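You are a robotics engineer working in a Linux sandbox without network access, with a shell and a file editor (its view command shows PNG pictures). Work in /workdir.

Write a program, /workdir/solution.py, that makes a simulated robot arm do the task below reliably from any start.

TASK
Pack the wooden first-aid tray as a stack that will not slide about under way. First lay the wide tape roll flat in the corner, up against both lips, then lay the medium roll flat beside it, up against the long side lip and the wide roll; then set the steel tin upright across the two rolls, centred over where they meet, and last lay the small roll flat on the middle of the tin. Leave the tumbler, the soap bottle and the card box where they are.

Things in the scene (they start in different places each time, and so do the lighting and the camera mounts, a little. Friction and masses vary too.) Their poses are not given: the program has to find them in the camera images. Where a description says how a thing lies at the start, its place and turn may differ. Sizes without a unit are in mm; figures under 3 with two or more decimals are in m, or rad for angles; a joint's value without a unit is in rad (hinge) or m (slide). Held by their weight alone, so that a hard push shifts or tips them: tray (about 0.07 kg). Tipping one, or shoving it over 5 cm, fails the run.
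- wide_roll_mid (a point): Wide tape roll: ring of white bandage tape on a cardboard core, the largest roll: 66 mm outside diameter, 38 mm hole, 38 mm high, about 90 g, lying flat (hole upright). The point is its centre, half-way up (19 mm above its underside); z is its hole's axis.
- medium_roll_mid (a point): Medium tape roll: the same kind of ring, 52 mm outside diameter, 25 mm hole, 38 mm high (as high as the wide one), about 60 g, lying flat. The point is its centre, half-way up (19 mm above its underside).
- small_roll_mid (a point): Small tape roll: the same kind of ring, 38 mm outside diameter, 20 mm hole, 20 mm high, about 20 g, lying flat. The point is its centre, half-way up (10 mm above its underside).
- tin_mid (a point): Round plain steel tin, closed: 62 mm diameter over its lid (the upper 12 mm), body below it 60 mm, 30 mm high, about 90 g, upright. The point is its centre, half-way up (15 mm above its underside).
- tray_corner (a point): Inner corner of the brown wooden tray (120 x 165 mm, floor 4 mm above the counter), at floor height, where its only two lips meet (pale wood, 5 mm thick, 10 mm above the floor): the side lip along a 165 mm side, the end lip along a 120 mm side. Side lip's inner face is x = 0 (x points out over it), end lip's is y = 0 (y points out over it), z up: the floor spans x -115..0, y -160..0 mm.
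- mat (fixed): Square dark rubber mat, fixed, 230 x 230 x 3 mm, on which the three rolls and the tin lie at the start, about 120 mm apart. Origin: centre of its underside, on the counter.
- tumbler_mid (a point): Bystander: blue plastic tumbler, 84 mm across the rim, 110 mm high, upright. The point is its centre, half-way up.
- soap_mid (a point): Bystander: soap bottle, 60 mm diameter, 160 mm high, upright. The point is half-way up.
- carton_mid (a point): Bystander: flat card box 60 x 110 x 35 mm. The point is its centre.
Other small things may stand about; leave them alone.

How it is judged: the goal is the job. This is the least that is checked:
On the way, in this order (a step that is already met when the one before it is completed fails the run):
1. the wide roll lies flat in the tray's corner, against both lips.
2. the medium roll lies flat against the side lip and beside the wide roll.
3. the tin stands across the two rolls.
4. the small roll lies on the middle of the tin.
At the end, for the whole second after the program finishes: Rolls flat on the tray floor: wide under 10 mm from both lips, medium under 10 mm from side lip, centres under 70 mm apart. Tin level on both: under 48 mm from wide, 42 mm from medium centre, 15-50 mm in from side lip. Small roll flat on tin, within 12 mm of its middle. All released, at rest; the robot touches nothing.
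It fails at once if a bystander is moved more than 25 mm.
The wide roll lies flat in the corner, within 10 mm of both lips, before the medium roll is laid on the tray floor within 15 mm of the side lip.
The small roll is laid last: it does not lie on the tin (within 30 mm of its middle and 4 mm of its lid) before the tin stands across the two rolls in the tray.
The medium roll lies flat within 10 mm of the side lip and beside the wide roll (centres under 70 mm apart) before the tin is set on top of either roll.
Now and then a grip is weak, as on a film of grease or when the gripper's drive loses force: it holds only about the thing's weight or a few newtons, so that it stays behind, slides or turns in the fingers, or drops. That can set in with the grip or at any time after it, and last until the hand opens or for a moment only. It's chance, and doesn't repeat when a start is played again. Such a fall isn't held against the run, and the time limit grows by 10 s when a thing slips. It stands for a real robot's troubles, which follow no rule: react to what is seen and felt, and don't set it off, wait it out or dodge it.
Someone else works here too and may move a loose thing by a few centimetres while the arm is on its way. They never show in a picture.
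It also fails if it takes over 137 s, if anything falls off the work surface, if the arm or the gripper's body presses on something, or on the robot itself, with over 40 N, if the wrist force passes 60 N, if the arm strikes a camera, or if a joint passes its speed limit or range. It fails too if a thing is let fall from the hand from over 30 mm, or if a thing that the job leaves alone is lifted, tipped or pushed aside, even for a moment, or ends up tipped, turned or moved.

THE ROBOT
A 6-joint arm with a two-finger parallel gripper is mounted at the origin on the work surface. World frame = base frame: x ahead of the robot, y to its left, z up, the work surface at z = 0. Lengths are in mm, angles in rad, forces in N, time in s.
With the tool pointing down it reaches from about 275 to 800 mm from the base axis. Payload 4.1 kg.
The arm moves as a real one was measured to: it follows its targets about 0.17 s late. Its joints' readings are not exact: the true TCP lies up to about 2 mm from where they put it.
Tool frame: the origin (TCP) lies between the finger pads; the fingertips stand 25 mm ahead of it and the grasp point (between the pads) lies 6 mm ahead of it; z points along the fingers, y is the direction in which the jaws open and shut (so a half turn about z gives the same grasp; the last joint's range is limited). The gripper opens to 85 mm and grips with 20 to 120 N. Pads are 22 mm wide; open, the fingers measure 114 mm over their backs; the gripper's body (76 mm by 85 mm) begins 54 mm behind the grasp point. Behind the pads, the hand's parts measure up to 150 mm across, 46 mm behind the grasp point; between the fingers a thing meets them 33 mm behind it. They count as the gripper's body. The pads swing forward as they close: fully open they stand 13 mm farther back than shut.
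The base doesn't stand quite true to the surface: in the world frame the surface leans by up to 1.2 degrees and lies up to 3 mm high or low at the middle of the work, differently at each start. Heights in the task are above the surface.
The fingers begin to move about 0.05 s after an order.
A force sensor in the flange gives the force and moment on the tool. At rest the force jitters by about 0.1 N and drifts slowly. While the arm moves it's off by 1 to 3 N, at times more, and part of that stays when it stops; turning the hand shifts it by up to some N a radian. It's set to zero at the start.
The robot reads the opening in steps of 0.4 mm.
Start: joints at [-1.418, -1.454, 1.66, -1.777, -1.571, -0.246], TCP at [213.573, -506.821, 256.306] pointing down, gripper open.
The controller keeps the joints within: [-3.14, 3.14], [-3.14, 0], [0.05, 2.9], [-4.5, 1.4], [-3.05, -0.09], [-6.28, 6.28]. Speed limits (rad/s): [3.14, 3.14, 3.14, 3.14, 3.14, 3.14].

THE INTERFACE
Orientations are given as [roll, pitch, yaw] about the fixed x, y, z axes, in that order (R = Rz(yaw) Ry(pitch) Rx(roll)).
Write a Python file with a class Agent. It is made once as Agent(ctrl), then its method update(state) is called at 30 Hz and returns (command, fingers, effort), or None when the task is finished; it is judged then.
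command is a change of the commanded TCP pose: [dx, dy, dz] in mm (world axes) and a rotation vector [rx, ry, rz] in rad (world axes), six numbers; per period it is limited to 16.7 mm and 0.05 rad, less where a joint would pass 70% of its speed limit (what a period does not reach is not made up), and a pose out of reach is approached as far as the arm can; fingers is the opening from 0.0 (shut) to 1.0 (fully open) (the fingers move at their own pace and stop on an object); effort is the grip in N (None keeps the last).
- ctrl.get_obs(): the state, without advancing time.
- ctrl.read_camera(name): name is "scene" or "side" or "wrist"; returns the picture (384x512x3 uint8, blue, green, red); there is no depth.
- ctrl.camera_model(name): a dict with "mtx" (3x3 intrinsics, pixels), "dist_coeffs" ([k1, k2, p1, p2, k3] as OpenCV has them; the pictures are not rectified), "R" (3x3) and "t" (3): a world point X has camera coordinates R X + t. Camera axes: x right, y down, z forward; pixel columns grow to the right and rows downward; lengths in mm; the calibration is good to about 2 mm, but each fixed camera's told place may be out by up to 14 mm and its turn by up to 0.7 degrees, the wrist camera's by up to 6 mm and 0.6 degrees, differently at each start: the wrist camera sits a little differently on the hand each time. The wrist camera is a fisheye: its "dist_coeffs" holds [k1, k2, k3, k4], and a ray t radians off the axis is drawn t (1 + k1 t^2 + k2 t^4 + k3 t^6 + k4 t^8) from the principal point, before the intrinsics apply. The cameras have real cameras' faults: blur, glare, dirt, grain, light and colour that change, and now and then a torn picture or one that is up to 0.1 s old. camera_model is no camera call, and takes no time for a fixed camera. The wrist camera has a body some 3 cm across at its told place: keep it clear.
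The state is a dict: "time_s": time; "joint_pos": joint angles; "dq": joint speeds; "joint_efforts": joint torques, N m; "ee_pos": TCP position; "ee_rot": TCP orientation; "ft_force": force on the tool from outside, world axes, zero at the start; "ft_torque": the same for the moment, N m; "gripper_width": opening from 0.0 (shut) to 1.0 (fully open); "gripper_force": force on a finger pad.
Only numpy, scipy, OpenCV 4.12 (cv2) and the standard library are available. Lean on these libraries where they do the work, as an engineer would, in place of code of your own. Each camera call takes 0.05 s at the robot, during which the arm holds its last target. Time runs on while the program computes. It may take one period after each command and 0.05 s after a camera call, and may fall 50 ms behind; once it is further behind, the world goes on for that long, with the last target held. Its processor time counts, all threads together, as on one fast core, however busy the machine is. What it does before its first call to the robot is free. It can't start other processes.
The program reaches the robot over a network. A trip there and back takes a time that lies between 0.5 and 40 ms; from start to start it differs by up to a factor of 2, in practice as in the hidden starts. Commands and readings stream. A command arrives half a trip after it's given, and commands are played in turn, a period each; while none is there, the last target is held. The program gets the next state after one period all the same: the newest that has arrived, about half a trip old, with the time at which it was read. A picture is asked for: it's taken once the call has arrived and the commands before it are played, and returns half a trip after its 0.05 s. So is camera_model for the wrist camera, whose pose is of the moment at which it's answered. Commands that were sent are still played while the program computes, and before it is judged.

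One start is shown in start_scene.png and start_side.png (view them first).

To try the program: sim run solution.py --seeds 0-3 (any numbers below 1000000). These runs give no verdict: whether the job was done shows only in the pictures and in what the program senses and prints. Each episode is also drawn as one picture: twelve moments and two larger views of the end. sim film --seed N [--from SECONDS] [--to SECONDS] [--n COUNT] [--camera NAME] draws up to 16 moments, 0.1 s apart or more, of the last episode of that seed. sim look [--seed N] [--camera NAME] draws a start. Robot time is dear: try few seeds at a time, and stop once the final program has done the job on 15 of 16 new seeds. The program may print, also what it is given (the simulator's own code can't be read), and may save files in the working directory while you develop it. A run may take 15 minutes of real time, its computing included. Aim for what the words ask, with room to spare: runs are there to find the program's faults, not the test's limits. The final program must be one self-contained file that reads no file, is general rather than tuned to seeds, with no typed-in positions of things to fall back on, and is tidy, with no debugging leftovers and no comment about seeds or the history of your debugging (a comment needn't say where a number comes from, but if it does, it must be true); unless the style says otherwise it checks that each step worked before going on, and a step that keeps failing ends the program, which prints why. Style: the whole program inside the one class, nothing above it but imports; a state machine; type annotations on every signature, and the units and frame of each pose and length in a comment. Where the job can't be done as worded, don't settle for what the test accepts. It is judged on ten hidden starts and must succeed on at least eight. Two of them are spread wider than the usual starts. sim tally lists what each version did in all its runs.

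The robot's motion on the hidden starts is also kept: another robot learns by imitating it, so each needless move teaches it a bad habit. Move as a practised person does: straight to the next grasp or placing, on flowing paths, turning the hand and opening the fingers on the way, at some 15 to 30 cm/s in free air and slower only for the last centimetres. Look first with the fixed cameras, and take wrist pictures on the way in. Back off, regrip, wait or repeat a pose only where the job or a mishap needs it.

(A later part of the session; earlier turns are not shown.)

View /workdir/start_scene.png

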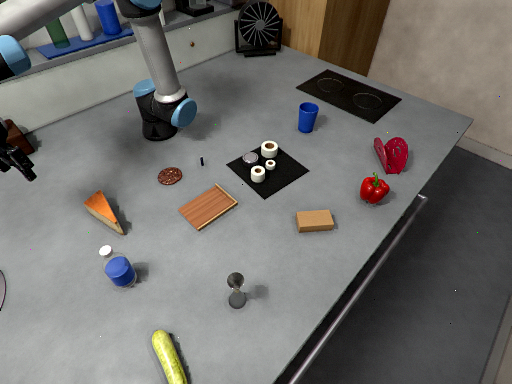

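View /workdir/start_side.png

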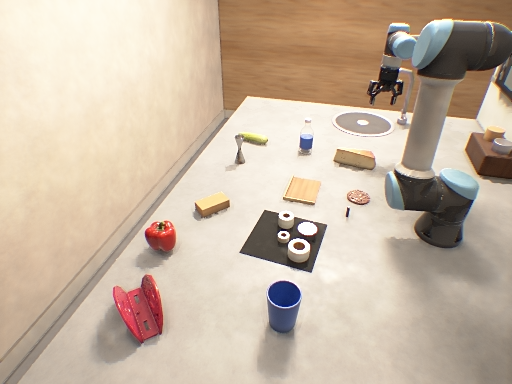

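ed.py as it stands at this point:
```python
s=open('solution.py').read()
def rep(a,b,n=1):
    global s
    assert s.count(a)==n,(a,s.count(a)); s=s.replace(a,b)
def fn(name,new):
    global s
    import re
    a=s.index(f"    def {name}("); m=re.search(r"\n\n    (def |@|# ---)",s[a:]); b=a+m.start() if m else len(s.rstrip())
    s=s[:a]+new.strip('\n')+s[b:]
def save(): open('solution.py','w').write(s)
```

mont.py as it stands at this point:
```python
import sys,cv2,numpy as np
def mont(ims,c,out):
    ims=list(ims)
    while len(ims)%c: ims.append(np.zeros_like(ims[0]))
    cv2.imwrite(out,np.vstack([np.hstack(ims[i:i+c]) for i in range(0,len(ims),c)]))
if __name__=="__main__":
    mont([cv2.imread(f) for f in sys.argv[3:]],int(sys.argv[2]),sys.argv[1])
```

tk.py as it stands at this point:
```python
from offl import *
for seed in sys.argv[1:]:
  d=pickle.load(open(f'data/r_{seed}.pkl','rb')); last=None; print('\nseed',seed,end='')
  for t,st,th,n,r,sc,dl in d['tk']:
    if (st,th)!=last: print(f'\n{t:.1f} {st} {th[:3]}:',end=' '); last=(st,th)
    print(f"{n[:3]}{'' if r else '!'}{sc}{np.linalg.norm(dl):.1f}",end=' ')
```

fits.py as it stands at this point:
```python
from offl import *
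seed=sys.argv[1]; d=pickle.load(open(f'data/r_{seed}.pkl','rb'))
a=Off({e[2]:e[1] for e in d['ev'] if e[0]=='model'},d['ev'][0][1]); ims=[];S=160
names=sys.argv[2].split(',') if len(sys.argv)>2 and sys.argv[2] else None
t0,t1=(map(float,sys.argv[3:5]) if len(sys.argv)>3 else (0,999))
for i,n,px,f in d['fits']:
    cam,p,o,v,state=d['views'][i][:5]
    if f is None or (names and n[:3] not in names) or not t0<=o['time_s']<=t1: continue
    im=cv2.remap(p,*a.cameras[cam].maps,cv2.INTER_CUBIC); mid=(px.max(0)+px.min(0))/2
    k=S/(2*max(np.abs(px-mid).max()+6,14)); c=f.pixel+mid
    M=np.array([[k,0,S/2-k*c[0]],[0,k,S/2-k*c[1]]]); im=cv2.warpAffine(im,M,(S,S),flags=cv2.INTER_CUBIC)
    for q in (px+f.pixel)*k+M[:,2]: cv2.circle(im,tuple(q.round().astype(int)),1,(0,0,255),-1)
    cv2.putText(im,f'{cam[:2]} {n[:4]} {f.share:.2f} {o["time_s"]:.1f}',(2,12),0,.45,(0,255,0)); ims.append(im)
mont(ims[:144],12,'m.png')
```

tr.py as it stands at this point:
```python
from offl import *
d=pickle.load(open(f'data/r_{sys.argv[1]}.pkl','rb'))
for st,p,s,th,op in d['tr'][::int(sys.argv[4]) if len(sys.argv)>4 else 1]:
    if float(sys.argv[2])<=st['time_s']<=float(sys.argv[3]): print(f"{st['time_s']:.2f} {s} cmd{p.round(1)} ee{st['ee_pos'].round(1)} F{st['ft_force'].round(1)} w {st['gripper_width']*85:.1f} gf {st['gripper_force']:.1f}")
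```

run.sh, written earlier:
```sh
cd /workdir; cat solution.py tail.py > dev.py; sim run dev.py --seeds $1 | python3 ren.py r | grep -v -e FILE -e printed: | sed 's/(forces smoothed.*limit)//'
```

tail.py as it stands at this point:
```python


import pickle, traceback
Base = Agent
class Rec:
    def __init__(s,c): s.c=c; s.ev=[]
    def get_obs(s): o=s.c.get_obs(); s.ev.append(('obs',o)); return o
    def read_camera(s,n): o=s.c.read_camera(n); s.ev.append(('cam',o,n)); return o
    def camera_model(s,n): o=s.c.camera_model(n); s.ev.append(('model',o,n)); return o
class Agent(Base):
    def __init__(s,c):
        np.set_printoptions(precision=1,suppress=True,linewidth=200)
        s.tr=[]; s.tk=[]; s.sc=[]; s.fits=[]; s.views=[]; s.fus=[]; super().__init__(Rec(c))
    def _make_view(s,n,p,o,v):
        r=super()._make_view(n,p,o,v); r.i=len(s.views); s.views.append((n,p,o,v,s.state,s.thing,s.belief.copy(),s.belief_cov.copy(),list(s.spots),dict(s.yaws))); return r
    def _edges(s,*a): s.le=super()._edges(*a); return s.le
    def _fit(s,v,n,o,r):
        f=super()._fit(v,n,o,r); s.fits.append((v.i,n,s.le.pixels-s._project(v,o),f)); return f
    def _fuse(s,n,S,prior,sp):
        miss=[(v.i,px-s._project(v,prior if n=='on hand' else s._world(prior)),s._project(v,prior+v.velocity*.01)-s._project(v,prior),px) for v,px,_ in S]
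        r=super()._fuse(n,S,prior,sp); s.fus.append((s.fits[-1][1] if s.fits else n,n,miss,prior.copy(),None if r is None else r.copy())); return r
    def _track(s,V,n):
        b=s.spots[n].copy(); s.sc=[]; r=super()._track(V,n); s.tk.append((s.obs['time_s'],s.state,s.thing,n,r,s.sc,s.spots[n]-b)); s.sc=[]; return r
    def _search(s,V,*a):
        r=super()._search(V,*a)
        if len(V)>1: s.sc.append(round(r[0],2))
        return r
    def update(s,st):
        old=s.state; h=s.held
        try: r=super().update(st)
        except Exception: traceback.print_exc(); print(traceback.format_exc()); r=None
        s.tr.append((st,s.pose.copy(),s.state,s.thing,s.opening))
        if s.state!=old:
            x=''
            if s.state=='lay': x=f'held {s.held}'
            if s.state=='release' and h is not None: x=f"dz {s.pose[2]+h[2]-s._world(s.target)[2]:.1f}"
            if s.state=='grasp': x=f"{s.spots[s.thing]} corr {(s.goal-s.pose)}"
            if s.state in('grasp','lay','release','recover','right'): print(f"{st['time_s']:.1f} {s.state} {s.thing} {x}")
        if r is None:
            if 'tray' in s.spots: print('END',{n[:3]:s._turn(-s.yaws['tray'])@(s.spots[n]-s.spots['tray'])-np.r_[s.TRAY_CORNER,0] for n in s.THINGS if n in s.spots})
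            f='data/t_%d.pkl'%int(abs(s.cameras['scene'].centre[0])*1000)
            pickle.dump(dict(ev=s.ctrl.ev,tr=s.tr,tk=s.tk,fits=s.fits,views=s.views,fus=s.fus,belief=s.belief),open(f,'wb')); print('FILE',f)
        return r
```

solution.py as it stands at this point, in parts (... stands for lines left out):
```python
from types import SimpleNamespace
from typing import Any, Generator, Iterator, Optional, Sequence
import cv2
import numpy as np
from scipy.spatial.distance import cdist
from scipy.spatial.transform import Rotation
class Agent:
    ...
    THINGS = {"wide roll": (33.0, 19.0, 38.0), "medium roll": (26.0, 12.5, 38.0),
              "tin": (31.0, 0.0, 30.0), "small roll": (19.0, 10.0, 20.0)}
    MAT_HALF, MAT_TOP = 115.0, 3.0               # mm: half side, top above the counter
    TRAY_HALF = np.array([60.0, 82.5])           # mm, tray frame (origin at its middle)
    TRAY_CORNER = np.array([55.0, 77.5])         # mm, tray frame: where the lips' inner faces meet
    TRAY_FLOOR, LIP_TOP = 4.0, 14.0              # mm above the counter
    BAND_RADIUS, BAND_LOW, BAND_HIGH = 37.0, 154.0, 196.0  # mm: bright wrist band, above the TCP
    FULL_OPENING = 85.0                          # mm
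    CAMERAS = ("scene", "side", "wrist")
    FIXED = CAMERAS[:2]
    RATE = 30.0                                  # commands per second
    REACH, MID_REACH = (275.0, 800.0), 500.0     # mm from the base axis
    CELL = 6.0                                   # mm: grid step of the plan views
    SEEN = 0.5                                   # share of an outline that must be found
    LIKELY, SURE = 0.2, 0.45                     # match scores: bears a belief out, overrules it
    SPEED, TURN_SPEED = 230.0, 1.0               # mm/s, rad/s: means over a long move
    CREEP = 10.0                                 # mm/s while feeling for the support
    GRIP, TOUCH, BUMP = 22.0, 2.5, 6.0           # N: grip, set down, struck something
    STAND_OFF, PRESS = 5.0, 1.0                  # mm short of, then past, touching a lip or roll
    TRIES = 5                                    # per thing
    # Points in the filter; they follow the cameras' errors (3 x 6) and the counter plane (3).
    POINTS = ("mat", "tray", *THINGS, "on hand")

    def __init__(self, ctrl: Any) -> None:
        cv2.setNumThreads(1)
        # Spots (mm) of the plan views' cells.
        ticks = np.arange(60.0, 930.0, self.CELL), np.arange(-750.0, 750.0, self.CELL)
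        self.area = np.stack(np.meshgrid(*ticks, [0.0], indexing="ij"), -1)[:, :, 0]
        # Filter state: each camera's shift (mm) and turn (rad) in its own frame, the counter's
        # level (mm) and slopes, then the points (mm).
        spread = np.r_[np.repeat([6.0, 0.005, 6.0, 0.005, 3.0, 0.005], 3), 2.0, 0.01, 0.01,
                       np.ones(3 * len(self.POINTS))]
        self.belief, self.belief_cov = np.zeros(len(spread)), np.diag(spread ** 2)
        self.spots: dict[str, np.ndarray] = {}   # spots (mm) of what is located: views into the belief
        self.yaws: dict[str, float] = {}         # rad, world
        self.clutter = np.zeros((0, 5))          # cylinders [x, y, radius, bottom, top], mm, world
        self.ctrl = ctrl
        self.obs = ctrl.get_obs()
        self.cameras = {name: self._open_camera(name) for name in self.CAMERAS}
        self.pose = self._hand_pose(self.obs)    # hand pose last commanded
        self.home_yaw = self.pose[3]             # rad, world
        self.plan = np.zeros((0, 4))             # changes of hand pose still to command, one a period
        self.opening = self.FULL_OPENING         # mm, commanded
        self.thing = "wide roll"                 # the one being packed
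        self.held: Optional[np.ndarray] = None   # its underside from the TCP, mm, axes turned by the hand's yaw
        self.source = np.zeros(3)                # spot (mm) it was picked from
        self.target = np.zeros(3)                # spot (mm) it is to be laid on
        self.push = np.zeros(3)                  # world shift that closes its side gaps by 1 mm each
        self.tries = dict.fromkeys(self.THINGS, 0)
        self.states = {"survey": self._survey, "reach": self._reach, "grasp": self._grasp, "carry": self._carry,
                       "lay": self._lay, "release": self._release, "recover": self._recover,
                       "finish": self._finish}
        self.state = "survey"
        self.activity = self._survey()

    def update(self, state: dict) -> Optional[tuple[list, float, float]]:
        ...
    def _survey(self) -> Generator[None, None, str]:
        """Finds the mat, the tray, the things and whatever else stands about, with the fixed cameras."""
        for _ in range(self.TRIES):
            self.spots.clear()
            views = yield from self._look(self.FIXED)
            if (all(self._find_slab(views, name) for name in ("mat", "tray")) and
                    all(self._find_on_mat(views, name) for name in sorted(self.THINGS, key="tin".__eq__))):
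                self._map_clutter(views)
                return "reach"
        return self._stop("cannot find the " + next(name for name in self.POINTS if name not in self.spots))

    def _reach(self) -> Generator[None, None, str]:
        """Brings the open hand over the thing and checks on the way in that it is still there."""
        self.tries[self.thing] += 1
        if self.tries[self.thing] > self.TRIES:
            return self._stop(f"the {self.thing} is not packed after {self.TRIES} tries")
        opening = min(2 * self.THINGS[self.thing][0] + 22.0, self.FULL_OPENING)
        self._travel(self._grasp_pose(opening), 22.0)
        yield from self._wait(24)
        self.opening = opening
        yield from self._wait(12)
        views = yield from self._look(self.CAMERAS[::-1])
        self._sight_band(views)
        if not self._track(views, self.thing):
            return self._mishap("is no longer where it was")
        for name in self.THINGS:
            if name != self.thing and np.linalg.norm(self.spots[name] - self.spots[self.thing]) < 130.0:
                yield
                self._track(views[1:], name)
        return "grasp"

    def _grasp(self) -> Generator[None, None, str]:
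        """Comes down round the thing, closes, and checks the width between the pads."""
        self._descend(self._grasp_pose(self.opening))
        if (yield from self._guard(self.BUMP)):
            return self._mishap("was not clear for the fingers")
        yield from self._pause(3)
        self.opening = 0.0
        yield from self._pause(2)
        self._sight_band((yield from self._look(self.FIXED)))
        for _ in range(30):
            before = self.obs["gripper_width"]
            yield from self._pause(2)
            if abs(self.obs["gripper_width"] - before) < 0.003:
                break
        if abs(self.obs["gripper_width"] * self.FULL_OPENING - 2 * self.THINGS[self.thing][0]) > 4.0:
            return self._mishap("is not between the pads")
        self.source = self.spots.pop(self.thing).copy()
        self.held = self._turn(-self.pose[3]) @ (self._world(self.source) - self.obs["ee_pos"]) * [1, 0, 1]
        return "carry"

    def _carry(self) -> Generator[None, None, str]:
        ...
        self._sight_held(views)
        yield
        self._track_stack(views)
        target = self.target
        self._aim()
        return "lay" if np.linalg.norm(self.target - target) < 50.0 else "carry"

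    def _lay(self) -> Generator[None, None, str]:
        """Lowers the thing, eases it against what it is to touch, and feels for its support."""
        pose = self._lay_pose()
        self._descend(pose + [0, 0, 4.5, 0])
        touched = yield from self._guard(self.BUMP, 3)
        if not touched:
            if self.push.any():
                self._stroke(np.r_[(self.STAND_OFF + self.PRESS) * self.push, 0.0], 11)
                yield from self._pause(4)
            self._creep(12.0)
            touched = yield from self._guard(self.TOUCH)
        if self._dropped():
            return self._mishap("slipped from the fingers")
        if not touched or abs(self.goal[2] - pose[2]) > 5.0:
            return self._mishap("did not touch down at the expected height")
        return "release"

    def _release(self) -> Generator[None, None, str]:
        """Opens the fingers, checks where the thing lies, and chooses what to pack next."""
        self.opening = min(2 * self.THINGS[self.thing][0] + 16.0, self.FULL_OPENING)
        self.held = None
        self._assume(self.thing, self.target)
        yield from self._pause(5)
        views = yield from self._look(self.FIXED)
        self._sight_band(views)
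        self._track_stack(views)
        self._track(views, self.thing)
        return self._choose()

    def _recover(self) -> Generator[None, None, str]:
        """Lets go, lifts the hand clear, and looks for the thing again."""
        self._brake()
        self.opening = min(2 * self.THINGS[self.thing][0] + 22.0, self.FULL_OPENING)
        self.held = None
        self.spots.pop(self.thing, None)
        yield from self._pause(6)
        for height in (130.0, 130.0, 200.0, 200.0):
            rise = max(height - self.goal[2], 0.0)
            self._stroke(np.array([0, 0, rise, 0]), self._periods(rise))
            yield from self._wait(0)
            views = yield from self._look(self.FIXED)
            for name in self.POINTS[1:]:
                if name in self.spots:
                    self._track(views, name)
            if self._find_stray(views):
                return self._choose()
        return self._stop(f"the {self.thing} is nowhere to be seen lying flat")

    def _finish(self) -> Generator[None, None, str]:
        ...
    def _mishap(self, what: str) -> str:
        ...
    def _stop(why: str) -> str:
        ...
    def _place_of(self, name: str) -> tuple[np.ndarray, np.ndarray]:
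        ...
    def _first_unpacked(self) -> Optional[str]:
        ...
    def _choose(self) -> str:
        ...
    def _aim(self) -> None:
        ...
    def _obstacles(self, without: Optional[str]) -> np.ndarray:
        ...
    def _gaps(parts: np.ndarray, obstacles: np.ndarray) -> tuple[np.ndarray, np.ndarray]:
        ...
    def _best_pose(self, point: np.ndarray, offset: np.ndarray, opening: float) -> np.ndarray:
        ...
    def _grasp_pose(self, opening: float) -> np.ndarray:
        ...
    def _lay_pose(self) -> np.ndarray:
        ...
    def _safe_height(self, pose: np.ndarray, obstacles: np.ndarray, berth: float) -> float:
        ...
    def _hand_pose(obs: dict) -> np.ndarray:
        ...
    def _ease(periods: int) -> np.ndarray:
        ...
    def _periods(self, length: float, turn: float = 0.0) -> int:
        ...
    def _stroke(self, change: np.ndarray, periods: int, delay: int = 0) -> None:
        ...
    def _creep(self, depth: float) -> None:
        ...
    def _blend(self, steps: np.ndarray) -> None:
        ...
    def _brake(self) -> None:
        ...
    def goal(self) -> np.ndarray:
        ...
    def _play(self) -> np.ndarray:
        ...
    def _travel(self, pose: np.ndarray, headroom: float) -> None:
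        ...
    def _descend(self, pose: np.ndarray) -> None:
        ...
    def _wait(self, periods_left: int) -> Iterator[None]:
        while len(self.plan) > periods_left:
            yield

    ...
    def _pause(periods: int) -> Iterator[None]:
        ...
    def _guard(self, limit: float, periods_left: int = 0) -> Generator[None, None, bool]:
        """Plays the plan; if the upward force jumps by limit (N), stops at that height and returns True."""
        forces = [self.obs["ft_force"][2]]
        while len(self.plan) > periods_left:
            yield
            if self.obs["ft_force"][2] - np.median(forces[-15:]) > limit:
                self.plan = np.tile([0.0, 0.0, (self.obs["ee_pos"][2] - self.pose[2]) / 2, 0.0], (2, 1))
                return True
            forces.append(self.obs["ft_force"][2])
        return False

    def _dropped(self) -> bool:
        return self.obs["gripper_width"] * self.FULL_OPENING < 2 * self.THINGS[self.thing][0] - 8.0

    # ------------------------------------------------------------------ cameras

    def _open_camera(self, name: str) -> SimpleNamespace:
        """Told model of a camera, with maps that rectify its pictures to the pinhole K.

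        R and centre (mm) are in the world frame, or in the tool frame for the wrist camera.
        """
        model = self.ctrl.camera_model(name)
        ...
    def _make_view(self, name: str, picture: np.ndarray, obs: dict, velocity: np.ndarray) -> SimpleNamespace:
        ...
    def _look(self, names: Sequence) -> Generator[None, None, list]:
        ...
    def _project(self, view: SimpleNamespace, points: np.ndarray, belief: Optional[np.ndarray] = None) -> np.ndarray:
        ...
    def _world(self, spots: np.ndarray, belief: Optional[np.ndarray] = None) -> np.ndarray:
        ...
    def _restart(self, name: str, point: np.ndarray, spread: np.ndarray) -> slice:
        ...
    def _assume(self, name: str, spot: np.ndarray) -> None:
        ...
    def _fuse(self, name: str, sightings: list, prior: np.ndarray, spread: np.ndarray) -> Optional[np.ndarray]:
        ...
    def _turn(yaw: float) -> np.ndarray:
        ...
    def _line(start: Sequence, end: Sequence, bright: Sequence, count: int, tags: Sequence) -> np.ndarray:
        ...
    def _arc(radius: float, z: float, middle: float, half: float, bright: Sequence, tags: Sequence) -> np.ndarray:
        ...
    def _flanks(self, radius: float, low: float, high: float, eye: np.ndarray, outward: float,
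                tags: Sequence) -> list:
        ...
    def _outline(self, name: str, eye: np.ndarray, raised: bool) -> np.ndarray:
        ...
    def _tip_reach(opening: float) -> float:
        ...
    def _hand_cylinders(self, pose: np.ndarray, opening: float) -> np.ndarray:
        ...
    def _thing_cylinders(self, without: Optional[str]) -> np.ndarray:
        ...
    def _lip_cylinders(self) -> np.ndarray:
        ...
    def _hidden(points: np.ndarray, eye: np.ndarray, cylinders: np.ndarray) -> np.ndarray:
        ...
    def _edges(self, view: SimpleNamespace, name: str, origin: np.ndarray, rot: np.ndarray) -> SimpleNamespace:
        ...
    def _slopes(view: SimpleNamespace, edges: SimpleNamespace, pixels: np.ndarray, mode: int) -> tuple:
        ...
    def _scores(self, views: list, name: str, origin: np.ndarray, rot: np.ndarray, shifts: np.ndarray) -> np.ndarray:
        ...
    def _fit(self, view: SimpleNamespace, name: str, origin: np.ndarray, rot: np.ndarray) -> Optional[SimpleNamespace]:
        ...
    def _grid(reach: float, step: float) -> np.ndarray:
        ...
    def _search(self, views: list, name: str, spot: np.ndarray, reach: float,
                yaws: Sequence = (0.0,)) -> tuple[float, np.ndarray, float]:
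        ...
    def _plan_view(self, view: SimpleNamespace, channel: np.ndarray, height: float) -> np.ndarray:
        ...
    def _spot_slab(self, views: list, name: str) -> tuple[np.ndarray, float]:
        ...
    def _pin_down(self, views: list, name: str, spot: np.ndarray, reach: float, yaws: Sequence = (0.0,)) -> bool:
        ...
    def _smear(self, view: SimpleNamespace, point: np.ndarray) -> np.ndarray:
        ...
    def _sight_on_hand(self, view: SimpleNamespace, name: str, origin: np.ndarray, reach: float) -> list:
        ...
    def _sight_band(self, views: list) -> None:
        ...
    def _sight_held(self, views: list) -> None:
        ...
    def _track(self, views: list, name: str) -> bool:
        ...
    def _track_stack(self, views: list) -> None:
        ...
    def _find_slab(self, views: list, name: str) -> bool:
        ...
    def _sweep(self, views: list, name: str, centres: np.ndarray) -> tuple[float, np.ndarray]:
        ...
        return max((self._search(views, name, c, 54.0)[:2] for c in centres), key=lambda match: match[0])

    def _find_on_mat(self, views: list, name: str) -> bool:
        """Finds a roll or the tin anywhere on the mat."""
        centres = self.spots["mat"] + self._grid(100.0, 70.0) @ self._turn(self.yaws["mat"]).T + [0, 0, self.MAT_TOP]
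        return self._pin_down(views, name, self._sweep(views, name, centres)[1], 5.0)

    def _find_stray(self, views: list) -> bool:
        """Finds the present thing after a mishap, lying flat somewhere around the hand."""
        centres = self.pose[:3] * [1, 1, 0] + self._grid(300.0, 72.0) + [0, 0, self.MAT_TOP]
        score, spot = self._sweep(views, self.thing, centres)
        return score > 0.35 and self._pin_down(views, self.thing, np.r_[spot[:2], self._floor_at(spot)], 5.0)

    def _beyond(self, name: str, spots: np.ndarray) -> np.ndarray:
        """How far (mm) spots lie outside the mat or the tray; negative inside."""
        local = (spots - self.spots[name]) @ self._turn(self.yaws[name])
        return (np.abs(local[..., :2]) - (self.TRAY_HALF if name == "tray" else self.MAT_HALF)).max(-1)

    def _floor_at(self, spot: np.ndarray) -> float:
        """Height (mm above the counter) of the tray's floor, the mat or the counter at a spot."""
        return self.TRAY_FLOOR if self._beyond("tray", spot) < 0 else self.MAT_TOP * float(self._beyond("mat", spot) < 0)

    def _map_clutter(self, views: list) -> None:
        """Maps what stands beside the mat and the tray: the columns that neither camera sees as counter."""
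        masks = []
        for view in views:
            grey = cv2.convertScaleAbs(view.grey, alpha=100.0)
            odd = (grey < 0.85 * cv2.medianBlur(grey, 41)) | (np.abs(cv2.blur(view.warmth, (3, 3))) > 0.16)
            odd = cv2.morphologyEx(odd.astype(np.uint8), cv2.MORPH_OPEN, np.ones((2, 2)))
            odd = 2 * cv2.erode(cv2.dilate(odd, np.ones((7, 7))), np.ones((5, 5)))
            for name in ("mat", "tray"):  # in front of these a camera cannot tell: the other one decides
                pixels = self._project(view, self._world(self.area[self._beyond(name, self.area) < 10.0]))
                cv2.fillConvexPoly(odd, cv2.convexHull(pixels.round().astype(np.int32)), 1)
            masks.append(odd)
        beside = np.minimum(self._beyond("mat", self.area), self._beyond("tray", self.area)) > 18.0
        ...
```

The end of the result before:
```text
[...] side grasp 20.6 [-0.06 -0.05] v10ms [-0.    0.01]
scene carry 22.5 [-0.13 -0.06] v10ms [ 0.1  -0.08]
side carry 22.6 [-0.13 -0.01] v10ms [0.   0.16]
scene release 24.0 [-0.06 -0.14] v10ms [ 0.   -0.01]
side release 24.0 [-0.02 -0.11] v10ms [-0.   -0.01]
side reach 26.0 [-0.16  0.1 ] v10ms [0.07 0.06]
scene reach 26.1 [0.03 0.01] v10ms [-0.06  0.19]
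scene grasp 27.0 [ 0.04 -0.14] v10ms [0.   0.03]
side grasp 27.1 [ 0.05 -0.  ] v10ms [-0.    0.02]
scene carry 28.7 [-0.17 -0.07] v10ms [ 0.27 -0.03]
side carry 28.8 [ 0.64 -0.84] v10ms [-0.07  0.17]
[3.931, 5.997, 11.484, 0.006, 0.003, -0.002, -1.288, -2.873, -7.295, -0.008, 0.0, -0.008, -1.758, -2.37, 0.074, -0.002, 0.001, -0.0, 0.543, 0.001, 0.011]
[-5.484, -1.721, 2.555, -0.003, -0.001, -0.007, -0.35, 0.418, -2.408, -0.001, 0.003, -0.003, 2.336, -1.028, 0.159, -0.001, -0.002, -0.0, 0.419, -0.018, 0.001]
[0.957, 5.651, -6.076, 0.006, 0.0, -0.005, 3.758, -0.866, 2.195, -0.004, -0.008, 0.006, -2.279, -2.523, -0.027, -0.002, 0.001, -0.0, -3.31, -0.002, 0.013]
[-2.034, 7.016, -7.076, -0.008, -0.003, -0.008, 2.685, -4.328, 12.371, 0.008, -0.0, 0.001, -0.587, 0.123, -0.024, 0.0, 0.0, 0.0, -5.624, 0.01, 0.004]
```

```bash
cd /workdir; python3 - <<'E'
from ed import *
fn("_lay",'''
    def _lay(self) -> Generator[None, None, str]:
        """Lowers the thing, eases it against what it is to touch, and feels for its support."""
        pose = self._lay_pose()
        self._descend(pose + [0, 0, 4.0, 0])
        if (yield from self._guard(self.BUMP, 3)) and not self._dropped():
            self.tries[self.thing] += 1
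            if self.tries[self.thing] % 2:
                return self._mishap("meets something too high up")
            print(f"The {self.thing} touched down early; looking again.")
            return "carry"
        if self.push.any() and not self._dropped():
            self._stroke(np.r_[(self.STAND_OFF + self.PRESS) * self.push, 0.0], 11)
            yield from self._pause(4)
        # In a weak grip the thing slides instead of pushing back, so the depth is bounded as well.
        self._creep(8.0)
        yield from self._guard(self.TOUCH)
        return self._mishap("slipped from the fingers") if self._dropped() else "release"
''')
rep("22.0, 2.5, 6.0","22.0, 1.8, 6.0")
rep("while len(self.plan) > periods_left:\n            yield\n            if self.obs","while len(self.plan) > periods_left and not self._dropped():\n            yield\n            if self.obs")
fn("_dropped",'''
    def _dropped(self) -> bool:
        """Whether the fingers have closed past the thing they should be holding."""
        width = self.obs["gripper_width"] * self.FULL_OPENING
        return self.held is not None and width < 2 * self.THINGS[self.thing][0] - 9.0
''')
rep("2 * self.THINGS[self.thing][0]) > 4.0","2 * self.THINGS[self.thing][0]) > 5.0")
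rep("""        self._track(views, self.thing)
        return self._choose()""","""        return self._choose() if self._track(views, self.thing) else self._mishap("is not seen where it was laid")""")
fn("_find_stray",'''
    def _find_stray(self, views: list) -> bool:
        """Finds the present thing after a mishap, lying flat around the hand or on another thing."""
        tops = [self.spots[name] + [0, 0, size[2]] for name, size in self.THINGS.items() if name in self.spots]
        around = sorted(self._grid(300.0, 72.0), key=np.linalg.norm) + np.r_[self.pose[:2], self.MAT_TOP]
        best, found = 0.3, None
        for centre, reach in [(top, 36.0) for top in tops] + [(centre, 54.0) for centre in around]:
            _, spot, _ = self._search(views, self.thing, centre, reach)
            spot[2] = spot[2] if spot[2] > self.LIP_TOP else self._floor_at(spot)
            score, spot, _ = self._search(views, self.thing, spot, 5.0)
            if score > best and self._is_new(spot, score):
                best, found = score, spot
            if best > 0.7:
                break
        if found is not None:
            self._assume(self.thing, found)
            self._pin_down(views, self.thing, found, 3.0)
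        return found is not None

    def _is_new(self, spot: np.ndarray, score: float) -> bool:
        """Whether a match at a spot (mm) is not just something that already stood there in the survey."""
        return self._beyond("mat", spot) < 0 or self._search(self.first_views, self.thing, spot, 5.0)[0] < score - 0.15
''')
rep("""                self._map_clutter(views)
""","""                self._map_clutter(views)
                self.first_views = views
""")
rep("        self.ctrl = ctrl\n","        self.first_views: list = []              # the fixed cameras' views at the start\n        self.ctrl = ctrl\n")
fn("_sweep","    XX");rep("    XX\n\n","")
rep("""        return self._pin_down(views, name, self._sweep(views, name, centres)[1], 5.0)""","""        _, spot, _ = max((self._search(views, name, centre, 54.0) for centre in centres), key=lambda match: match[0])
        return self._pin_down(views, name, spot, 5.0)""")
save()
t=open('tail.py').read()
t=t.replace("if s.state in('grasp','lay','release','recover','right')","if s.state in('recover','right')")
t=t.replace("            if 'tray' in s.spots:","            print('dz',s.dz,'weak',sorted({(t[3][:3],t[2]) for t in s.tr if t[2] in('carry','lay') and t[0]['gripper_force']<15}))\n            if 'tray' in s.spots:").replace("s.tr=[];","s.tr=[]; s.dz='';").replace('x=f"dz {','s.dz+=f" {').replace("s.pose[2]+h","s.goal[2]+h")
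open('tail.py','w').write(t)
E
bash run.sh 4-11
```

```text
seed 4: ran (34.97 s, 0.8 s of it while the program computed)
  peaks : {'wrist_N': 16.27, 'joint_speed': 0.33}
    The tray is packed.
    dz  0.1 0.1 -0.2 0.3 weak []
    END {'wid': array([-32.7, -34.5,   3.5]), 'med': array([-27.5, -91.9,   3.5]), 'tin': array([-29.2, -67. ,  41.3]), 'sma': array([-29. , -66.5,  71.6])}
seed 5: ran (38.9 s, 0.75 s of it while the program computed)
  peaks : {'wrist_N': 16.19, 'joint_speed': 0.21}
    The wide roll slipped from the fingers.
    5.3 recover wide roll 
    The wide roll is not in its place; picking it up again.
    The tray is packed.
    dz  2.7 0.5 0.2 0.5 weak [('wid', 'carry')]
    END {'wid': array([-37.2, -35.5,   4.4]), 'med': array([-26.7, -93.4,   4.2]), 'tin': array([-31.9, -67.8,  42.2]), 'sma': array([-31.6, -68.1,  72.2])}
seed 6: ran (31.97 s, 0.66 s of it while the program computed)
  peaks : {'wrist_N': 18.97, 'joint_speed': 0.25}
    The tray is packed.
    dz  1.6 0.9 -0.1 0.6 weak []
    END {'wid': array([-34. , -34.7,   4. ]), 'med': array([-26.5, -92.4,   4.1]), 'tin': array([-29.8, -66.3,  42.1]), 'sma': array([-29.9, -66.4,  72. ])}
seed 7: ran (28.84 s, 0.7 s of it while the program computed)
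  peaks : {'wrist_N': 11.91, 'joint_speed': 0.2}
    The tray is packed.
    dz  0.9 0.5 0.5 0.2 weak []
    END {'wid': array([-33.1, -34.5,   4.4]), 'med': array([-26.4, -92.2,   4.1]), 'tin': array([-29.7, -65.1,  42.1]), 'sma': array([-29.2, -64.6,  72.1])}
seed 8: ran (33.87 s, 0.84 s of it while the program computed)
  peaks : {'wrist_N': 18.28, 'joint_speed': 0.24}; upsets: ['tray was moved 16 mm at 2.8 s']
    The medium roll is not in its place; picking it up again.
    The tray is packed.
    dz  -0.9 -0.3 0.0 -1.4 0.1 weak []
    END {'wid': array([-33.4, -33.7,   3.7]), 'med': array([-27.2, -92.8,   3.7]), 'tin': array([-28.7, -66. ,  41.4]), 'sma': array([-29. , -67.4,  71.7])}
seed 9: ran (34.86 s, 0.76 s of it while the program computed)
  peaks : {'wrist_N': 14.78, 'joint_speed': 0.19}; upsets: ['tray was moved 22 mm at 6.1 s']
    The tray is packed.
    dz  -0.1 -0.3 -1.0 0.0 weak []
    END {'wid': array([-33.8, -33.2,   3.6]), 'med': array([-27.4, -91.3,   3.4]), 'tin': array([-26.6, -65.7,  41.3]), 'sma': array([-28.5, -65.1,  71.6])}
seed 10: ran (36.48 s, 0.71 s of it while the program computed)
  peaks : {'wrist_N': 11.56, 'joint_speed': 0.25}
    The tray is packed.
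    dz  -0.0 0.9 -0.8 0.6 weak []
    END {'wid': array([-33.1, -34.7,   4.1]), 'med': array([-26.9, -91.9,   4. ]), 'tin': array([-28.5, -66.7,  41.8]), 'sma': array([-26.3, -68.3,  72.2])}
seed 11: ran (30.24 s, 0.75 s of it while the program computed)
  peaks : {'wrist_N': 17.09, 'joint_speed': 0.22}
    The tray is packed.
    dz  -0.5 -0.1 0.3 -0.3 weak []
    END {'wid': array([-33.1, -35.4,   3.7]), 'med': array([-27. , -93. ,   3.9]), 'tin': array([-29.1, -68.3,  41.7]), 'sma': array([-28.7, -68.3,  71.7])}
seed 4 drawn, picture: /workdir/pics/film_45_4.png
seed 5 drawn, picture: /workdir/pics/film_45_5.png
seed 6 drawn, picture: /workdir/pics/film_45_6.png
seed 7 drawn, picture: /workdir/pics/film_45_7.png
seed 8 drawn, picture: /workdir/pics/film_45_8.png
seed 9 drawn, picture: /workdir/pics/film_45_9.png
seed 10 drawn, picture: /workdir/pics/film_45_10.png
seed 11 drawn, picture: /workdir/pics/film_45_11.png
8 run
```

```bash
cd /workdir; cat > ends.py <<'E'
import sys,glob,cv2,os
from mont import mont
o=[]
for s in sys.argv[1:]:
    f=max(glob.glob(f'pics/film_*_{s}.png'),key=os.path.getmtime); a=cv2.imread(f)[675:]; a=cv2.resize(a,None,fx=.8,fy=.8,interpolation=cv2.INTER_AREA); cv2.putText(a,s,(5,40),0,1,(0,255,0),2); o.append(a)
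mont(o,2,'m2.png')
E
python3 ends.py 4 5 6 7 8 9 10 11; python3 tk.py 8 5; python3 fits.py 8 med,wid,tra 6 18; python3 tr.py 5 4.2 5.6 2;python3 tr.py 5 11 14 2
```

View /workdir/m2.png

View /workdir/m.png

```text

seed 8
4.0 reach wid: wid[0.92]0.7 med[0.95]0.1 tin[0.88]0.4 
6.9 carry wid: tra[0.4, 0.83, 0.84]15.9 
8.7 release wid: tra[0.78]3.2 wid[0.57]1.8 
10.1 reach med: med[0.94]0.1 wid[0.77]1.7 sma[0.94]0.1 
12.8 carry med: tra[0.8]0.2 wid[0.73]1.4 
14.5 release med: tra[0.77]3.2 wid[0.71]3.1 med[0.53, 0.53, 0.49]6.1 
15.4 reach med: med[0.62]6.7 wid[0.73]0.2 
17.5 carry med: tra[0.79]0.3 wid[0.7]0.4 
19.2 release med: tra[0.79]2.6 wid[0.64]1.7 med[0.55, 0.55, 0.55]0.5 
21.5 reach tin: tin[0.87]0.5 sma[0.93]0.2 
24.5 carry tin: tra[0.82]0.2 wid[0.57]0.2 med[0.7]1.5 
25.9 release tin: tra[0.8]0.3 wid[0.33, 0.33, 0.33]0.0 med[0.42, 0.42, 0.38]0.0 tin[0.48, 0.48, 0.47]0.0 
27.8 reach sma: sma[0.93]0.2 
30.4 carry sma: tra[0.8]0.3 wid[0.49, 0.49, 0.45]1.5 med[0.41, 0.41, 0.41]0.0 tin[0.48, 0.48, 0.48]1.5 
31.6 release sma: tra[0.81]0.2 wid[0.42, 0.42, 0.44]0.0 med[0.4, 0.4, 0.37]0.0 tin[0.52, 0.52, 0.48]0.6 sma[0.43, 0.43, 0.42]0.0 
32.4 finish sma: tra[0.81]0.0 wid[0.55]0.3 med[0.42, 0.42, 0.42]0.0 tin[0.49, 0.49, 0.48]1.2 sma[0.65]0.2 
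seed 5
3.4 reach wid: wid[0.96]0.6 med[0.94]0.1 tin[0.7]0.3 sma[0.91]0.1 
6.1 recover wid: tra[0.79]0.4 med[0.93]0.0 tin[0.79]0.3 sma[0.87]0.4 
7.1 reach wid: wid[0.96]0.1 med[0.94]0.1 tin[0.69]0.3 sma[0.89]0.6 
10.8 carry wid: tra[0.71]0.6 
12.0 release wid: tra[0.64]5.1 wid[0.65]0.8 
15.0 reach med: med[0.94]0.2 tin[0.76]0.2 
18.8 carry med: tra[0.75]0.5 wid[0.75]0.7 
20.4 release med: tra[0.72]1.4 wid[0.79]1.5 med[0.7]1.4 
23.5 reach tin: tin[0.74]0.1 sma[0.89]0.2 
27.6 carry tin: tra[0.71]0.3 wid[0.7]0.6 med[0.43, 0.43, 0.43]0.0 
28.7 release tin: tra[0.7]0.8 wid[0.55, 0.55, 0.52]1.1 med![0.15, 0.15, 0.15]0.0 tin[0.52, 0.52, 0.52]0.3 
31.8 reach sma: sma[0.92]0.3 
35.6 carry sma: tra[0.72]0.2 wid[0.68]0.3 med![0.18, 0.18, 0.17]0.0 tin[0.38, 0.43, 0.42]0.0 
36.7 release sma: tra[0.7]0.3 wid[0.65]0.4 med![0.16, 0.16, 0.12]0.0 tin[0.35, 0.38, 0.35]0.0 sma[0.69]0.3 
37.5 finish sma: tra[0.73]0.1 wid[0.69]0.6 med![0.18, 0.18, 0.16]0.0 tin[0.42, 0.42, 0.42]0.0 sma[0.69]0.1 4.20 grasp cmd[ 552.1 -103.5   33.9   -1.2] ee[ 552.2 -103.6   49.7] F[-0.2 -0.3  0.5] w 85.0 gf 0.0
4.27 grasp cmd[ 552.1 -103.5   32.8   -1.2] ee[ 552.2 -103.5   44. ] F[0.2 0.3 0.1] w 85.0 gf 0.0
4.33 grasp cmd[ 552.1 -103.5   32.8   -1.2] ee[ 552.1 -103.5   39.3] F[0.4 0.1 0.7] w 85.0 gf 0.0
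4.40 grasp cmd[ 552.1 -103.5   32.8   -1.2] ee[ 552.1 -103.5   36.2] F[ 0.9 -0.2  0.4] w 85.0 gf 0.0
4.47 grasp cmd[ 552.1 -103.5   32.8   -1.2] ee[ 552.1 -103.5   34.3] F[0.1 0.5 0.5] w 85.0 gf 0.0
4.67 grasp cmd[ 552.1 -103.5   32.8   -1.2] ee[ 552.3 -103.5   33.3] F[-4.7  1.7 11.6] w 65.4 gf 21.5
4.74 carry cmd[ 552.1 -103.5   33.1   -1.2] ee[ 552.2 -103.5   33.3] F[-4.7  1.9 11.7] w 65.4 gf 21.5
4.81 carry cmd[ 552.  -103.2   36.    -1.2] ee[ 552.3 -103.5   33.3] F[ 1.2 -0.1  2. ] w 64.7 gf 21.0
4.88 carry cmd[ 551.3 -100.9   41.1   -1.2] ee[ 552.2 -103.5   33.2] F[ 0.1 -0.4 -0.3] w 63.6 gf 19.7
4.94 carry cmd[549.9 -96.6  47.8  -1.2] ee[ 552.  -103.3   34.1] F[ 0.1 -0.  -0.5] w 63.9 gf 3.2
5.01 carry cmd[547.9 -90.2  55.4  -1.2] ee[ 551.7 -102.4   36.8] F[-0.2 -0.6 -0.9] w 63.9 gf 2.4
5.08 carry cmd[545.3 -82.   63.4  -1.2] ee[ 550.9 -100.    41.3] F[-0.   0.5 -1.1] w 63.9 gf 2.0
5.14 carry cmd[542.1 -72.1  71.   -1.2] ee[549.7 -96.   47.3] F[ 1.  -0.7 -0.1] w 63.9 gf 1.4
5.21 carry cmd[538.5 -60.6  77.7  -1.2] ee[547.9 -90.1  54.3] F[ 0.4 -1.6  0.4] w 63.9 gf 1.4
5.28 carry cmd[534.4 -47.8  82.8  -1.2] ee[545.5 -82.3  61.6] F[ 0.5 -0.9 -0.4] w 57.4 gf 0.0
5.34 recover cmd[530.3 -34.9  86.1  -1.2] ee[542.7 -73.   68.9] F[ 0.7  0.3 -1.2] w 47.6 gf 0.0
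5.41 recover cmd[527.5 -26.   88.3  -1.2] ee[539.3 -62.   75.2] F[ 1.1 -0.1 -0.2] w 45.8 gf 0.0
5.47 recover cmd[525.9 -21.1  89.5  -1.2] ee[535.6 -50.2  80.3] F[ 0.7 -0.1 -0.8] w 55.6 gf 0.0
5.54 recover cmd[525.6 -20.1  92.   -1.2] ee[532.1 -39.3  84.1] F[ 0.6  0.4 -0.3] w 65.0 gf 0.0
11.04 lay cmd[420.2 314.5  51.9  -1.2] ee[419.8 310.7  66.4] F[ 0.2 -0.1  0.9] w 63.6 gf 24.4
11.11 lay cmd[420.2 315.   47.4  -1.2] ee[419.9 311.8  62.2] F[ 0.5  0.2 -0.3] w 63.6 gf 24.4
11.18 lay cmd[420.2 315.   43.8  -1.2] ee[420.  312.9  57.6] F[ 0.3  0.2 -0.7] w 63.6 gf 24.4
11.24 lay cmd[420.9 315.4  41.7  -1.2] ee[420.1 313.9  53.1] F[ 0.8  0.2 -0.8] w 63.6 gf 24.4
11.31 lay cmd[422.4 316.4  41.4  -1.2] ee[420.2 314.4  48.9] F[ 0.2  0.6 -1. ] w 63.6 gf 24.4
11.38 lay cmd[424.3 317.6  40.8  -1.2] ee[420.4 314.8  45.5] F[-0.1  0.2 -1.3] w 63.6 gf 24.4
11.44 lay cmd[426.  318.8  40.1  -1.2] ee[421.1 315.5  43.4] F[-0.  -0.1 -0.6] w 63.6 gf 24.4
11.51 lay cmd[427.2 319.5  39.4  -1.2] ee[422.4 316.4  42.1] F[-0.3 -0.3 -0.7] w 63.6 gf 24.4
11.57 lay cmd[427.3 319.6  38.8  -1.2] ee[423.9 317.4  41.1] F[ 0.2 -0.3 -0.5] w 63.6 gf 24.4
11.64 lay cmd[427.3 319.6  38.1  -1.2] ee[425.4 318.3  40.3] F[ 0.1 -0.1  0.1] w 63.6 gf 24.4
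11.71 release cmd[427.3 319.6  40.1  -1.2] ee[426.7 319.1  40.1] F[-2.9 -2.2 16.2] w 63.6 gf 26.2
11.78 release cmd[427.3 319.6  40.1  -1.2] ee[427.2 319.4  39.6] F[-0.4 -0.6 -0.2] w 67.2 gf 0.0
11.84 reach cmd[427.3 319.6  40.6  -1.2] ee[427.1 319.5  39.3] F[-0.1 -0.4  0.1] w 76.3 gf 0.0
12.05 reach cmd[427.3 319.6  43.9  -1.2] ee[427.3 319.6  40. ] F[-0.2 -0.2  0.2] w 82.1 gf 0.0
12.12 reach cmd[427.3 319.6  49.8  -1.2] ee[427.3 319.6  40.3] F[ 0.5 -0.3 -0.1] w 82.1 gf 0.0
12.18 reach cmd[427.3 319.6  57.5  -1.2] ee[427.2 319.6  41.6] F[ 0.3 -0.7 -0.2] w 82.1 gf 0.0
12.25 reach cmd[427.3 319.6  66.3  -1.2] ee[427.2 319.6  44.9] F[ 0.7 -0.  -0.7] w 82.1 gf 0.0
12.32 reach cmd[427.8 318.7  75.6  -1.2] ee[427.3 319.6  50.1] F[-0.7  0.5 -0.7] w 82.1 gf 0.0
12.38 reach cmd[429.1 315.9  84.4  -1.2] ee[427.4 319.6  56.9] F[ 0.9 -0.5  0.2] w 82.1 gf 0.0
12.45 reach cmd[431.3 311.3  92.1  -1.2] ee[427.6 319.2  65. ] F[ 0.1 -0.2 -1. ] w 82.1 gf 0.0
12.52 reach cmd[434.2 305.1  98.   -1.2] ee[428.3 317.9  73.5] F[-0.3 -0.1 -0.4] w 82.1 gf 0.0
12.58 reach cmd[437.9 297.4 101.3  -1.2] ee[429.6 315.3  81.8] F[-0.   0.2  0.1] w 82.1 gf 0.0
12.65 reach cmd[442.2 288.3 101.8  -1.2] ee[431.7 311.1  89.2] F[ 0.1 -0.1 -0.1] w 82.1 gf 0.0
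12.72 reach cmd[447.1 277.8 101.8  -1.2] ee[434.5 305.3  94.9] F[0.2 1.2 0.6] w 82.1 gf 0.0
12.78 reach cmd[452.7 266.1 101.8  -1.2] ee[437.9 298.1  98.4] F[ 0.1 -0.1  1.2] w 82.1 gf 0.0
12.85 reach cmd[458.8 253.3 101.8  -1.2] ee[442.  289.3 100.2] F[0.3 0.7 0.3] w 82.1 gf 0.0
12.92 reach cmd[465.3 239.4 101.8  -1.2] ee[446.8 279.3 101.1] F[-0.3  0.2 -0.5] w 82.1 gf 0.0
12.98 reach cmd[472.3 224.7 101.8  -1.2] ee[452.1 268.  101.5] F[-1.7  0.6 -0.3] w 82.1 gf 0.0
13.05 reach cmd[479.6 209.1 101.8  -1.2] ee[458.1 255.6 101.6] F[-0.6  1.  -0.5] w 82.1 gf 0.0
13.12 reach cmd[487.3 192.9 101.8  -1.2] ee[464.5 242.2 101.7] F[-0.1  1.4 -1.3] w 82.1 gf 0.0
13.18 reach cmd[495.3 176.  101.8  -1.2] ee[471.4 227.8 101.8] F[-0.4  0.2 -1.3] w 82.1 gf 0.0
13.25 reach cmd[503.5 158.7 101.8  -1.2] ee[478.6 212.6 101.8] F[-0.4  1.7 -0.6] w 82.1 gf 0.0
13.32 reach cmd[511.9 141.  101.8  -1.2] ee[486.2 196.7 101.8] F[ 0.2  1.3 -0.9] w 82.1 gf 0.0
13.38 reach cmd[520.4 122.9 101.8  -1.2] ee[494.1 180.1 101.8] F[-1.   0.7  0.4] w 82.1 gf 0.0
13.45 reach cmd[529.1 104.7 101.8  -1.2] ee[502.3 163.  101.8] F[0.8 1.2 0.6] w 82.1 gf 0.0
13.52 reach cmd[537.7  86.4 101.8  -1.2] ee[510.6 145.5 101.8] F[-0.4 -0.4  0.6] w 82.1 gf 0.0
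13.58 reach cmd[546.3  68.2 101.8  -1.2] ee[519.1 127.7 101.8] F[-0.4  0.6  0.3] w 82.1 gf 0.0
13.65 reach cmd[554.9  50.1 101.8  -1.2] ee[527.6 109.7 101.8] F[-0.5 -0.1  0. ] w 82.1 gf 0.0
13.72 reach cmd[563.4  32.2 101.8  -1.2] ee[536.2  91.6 101.8] F[ 0.2 -0.6 -1.1] w 82.1 gf 0.0
13.78 reach cmd[571.7  14.6 101.8  -1.2] ee[544.8  73.4 101.9] F[-0.1 -0.4  0.9] w 82.1 gf 0.0
13.85 reach cmd[579.8  -2.5 101.8  -1.2] ee[553.4  55.4 101.9] F[-0.5  0.1  0.9] w 82.1 gf 0.0
13.92 reach cmd[587.6 -19.1 101.8  -1.2] ee[561.8  37.5 101.9] F[0.2 0.2 0.4] w 82.1 gf 0.0
13.98 reach cmd[595.2 -35.  101.8  -1.2] ee[570.1  19.9 101.9] F[ 0.9 -0.  -0.4] w 82.1 gf 0.0
```

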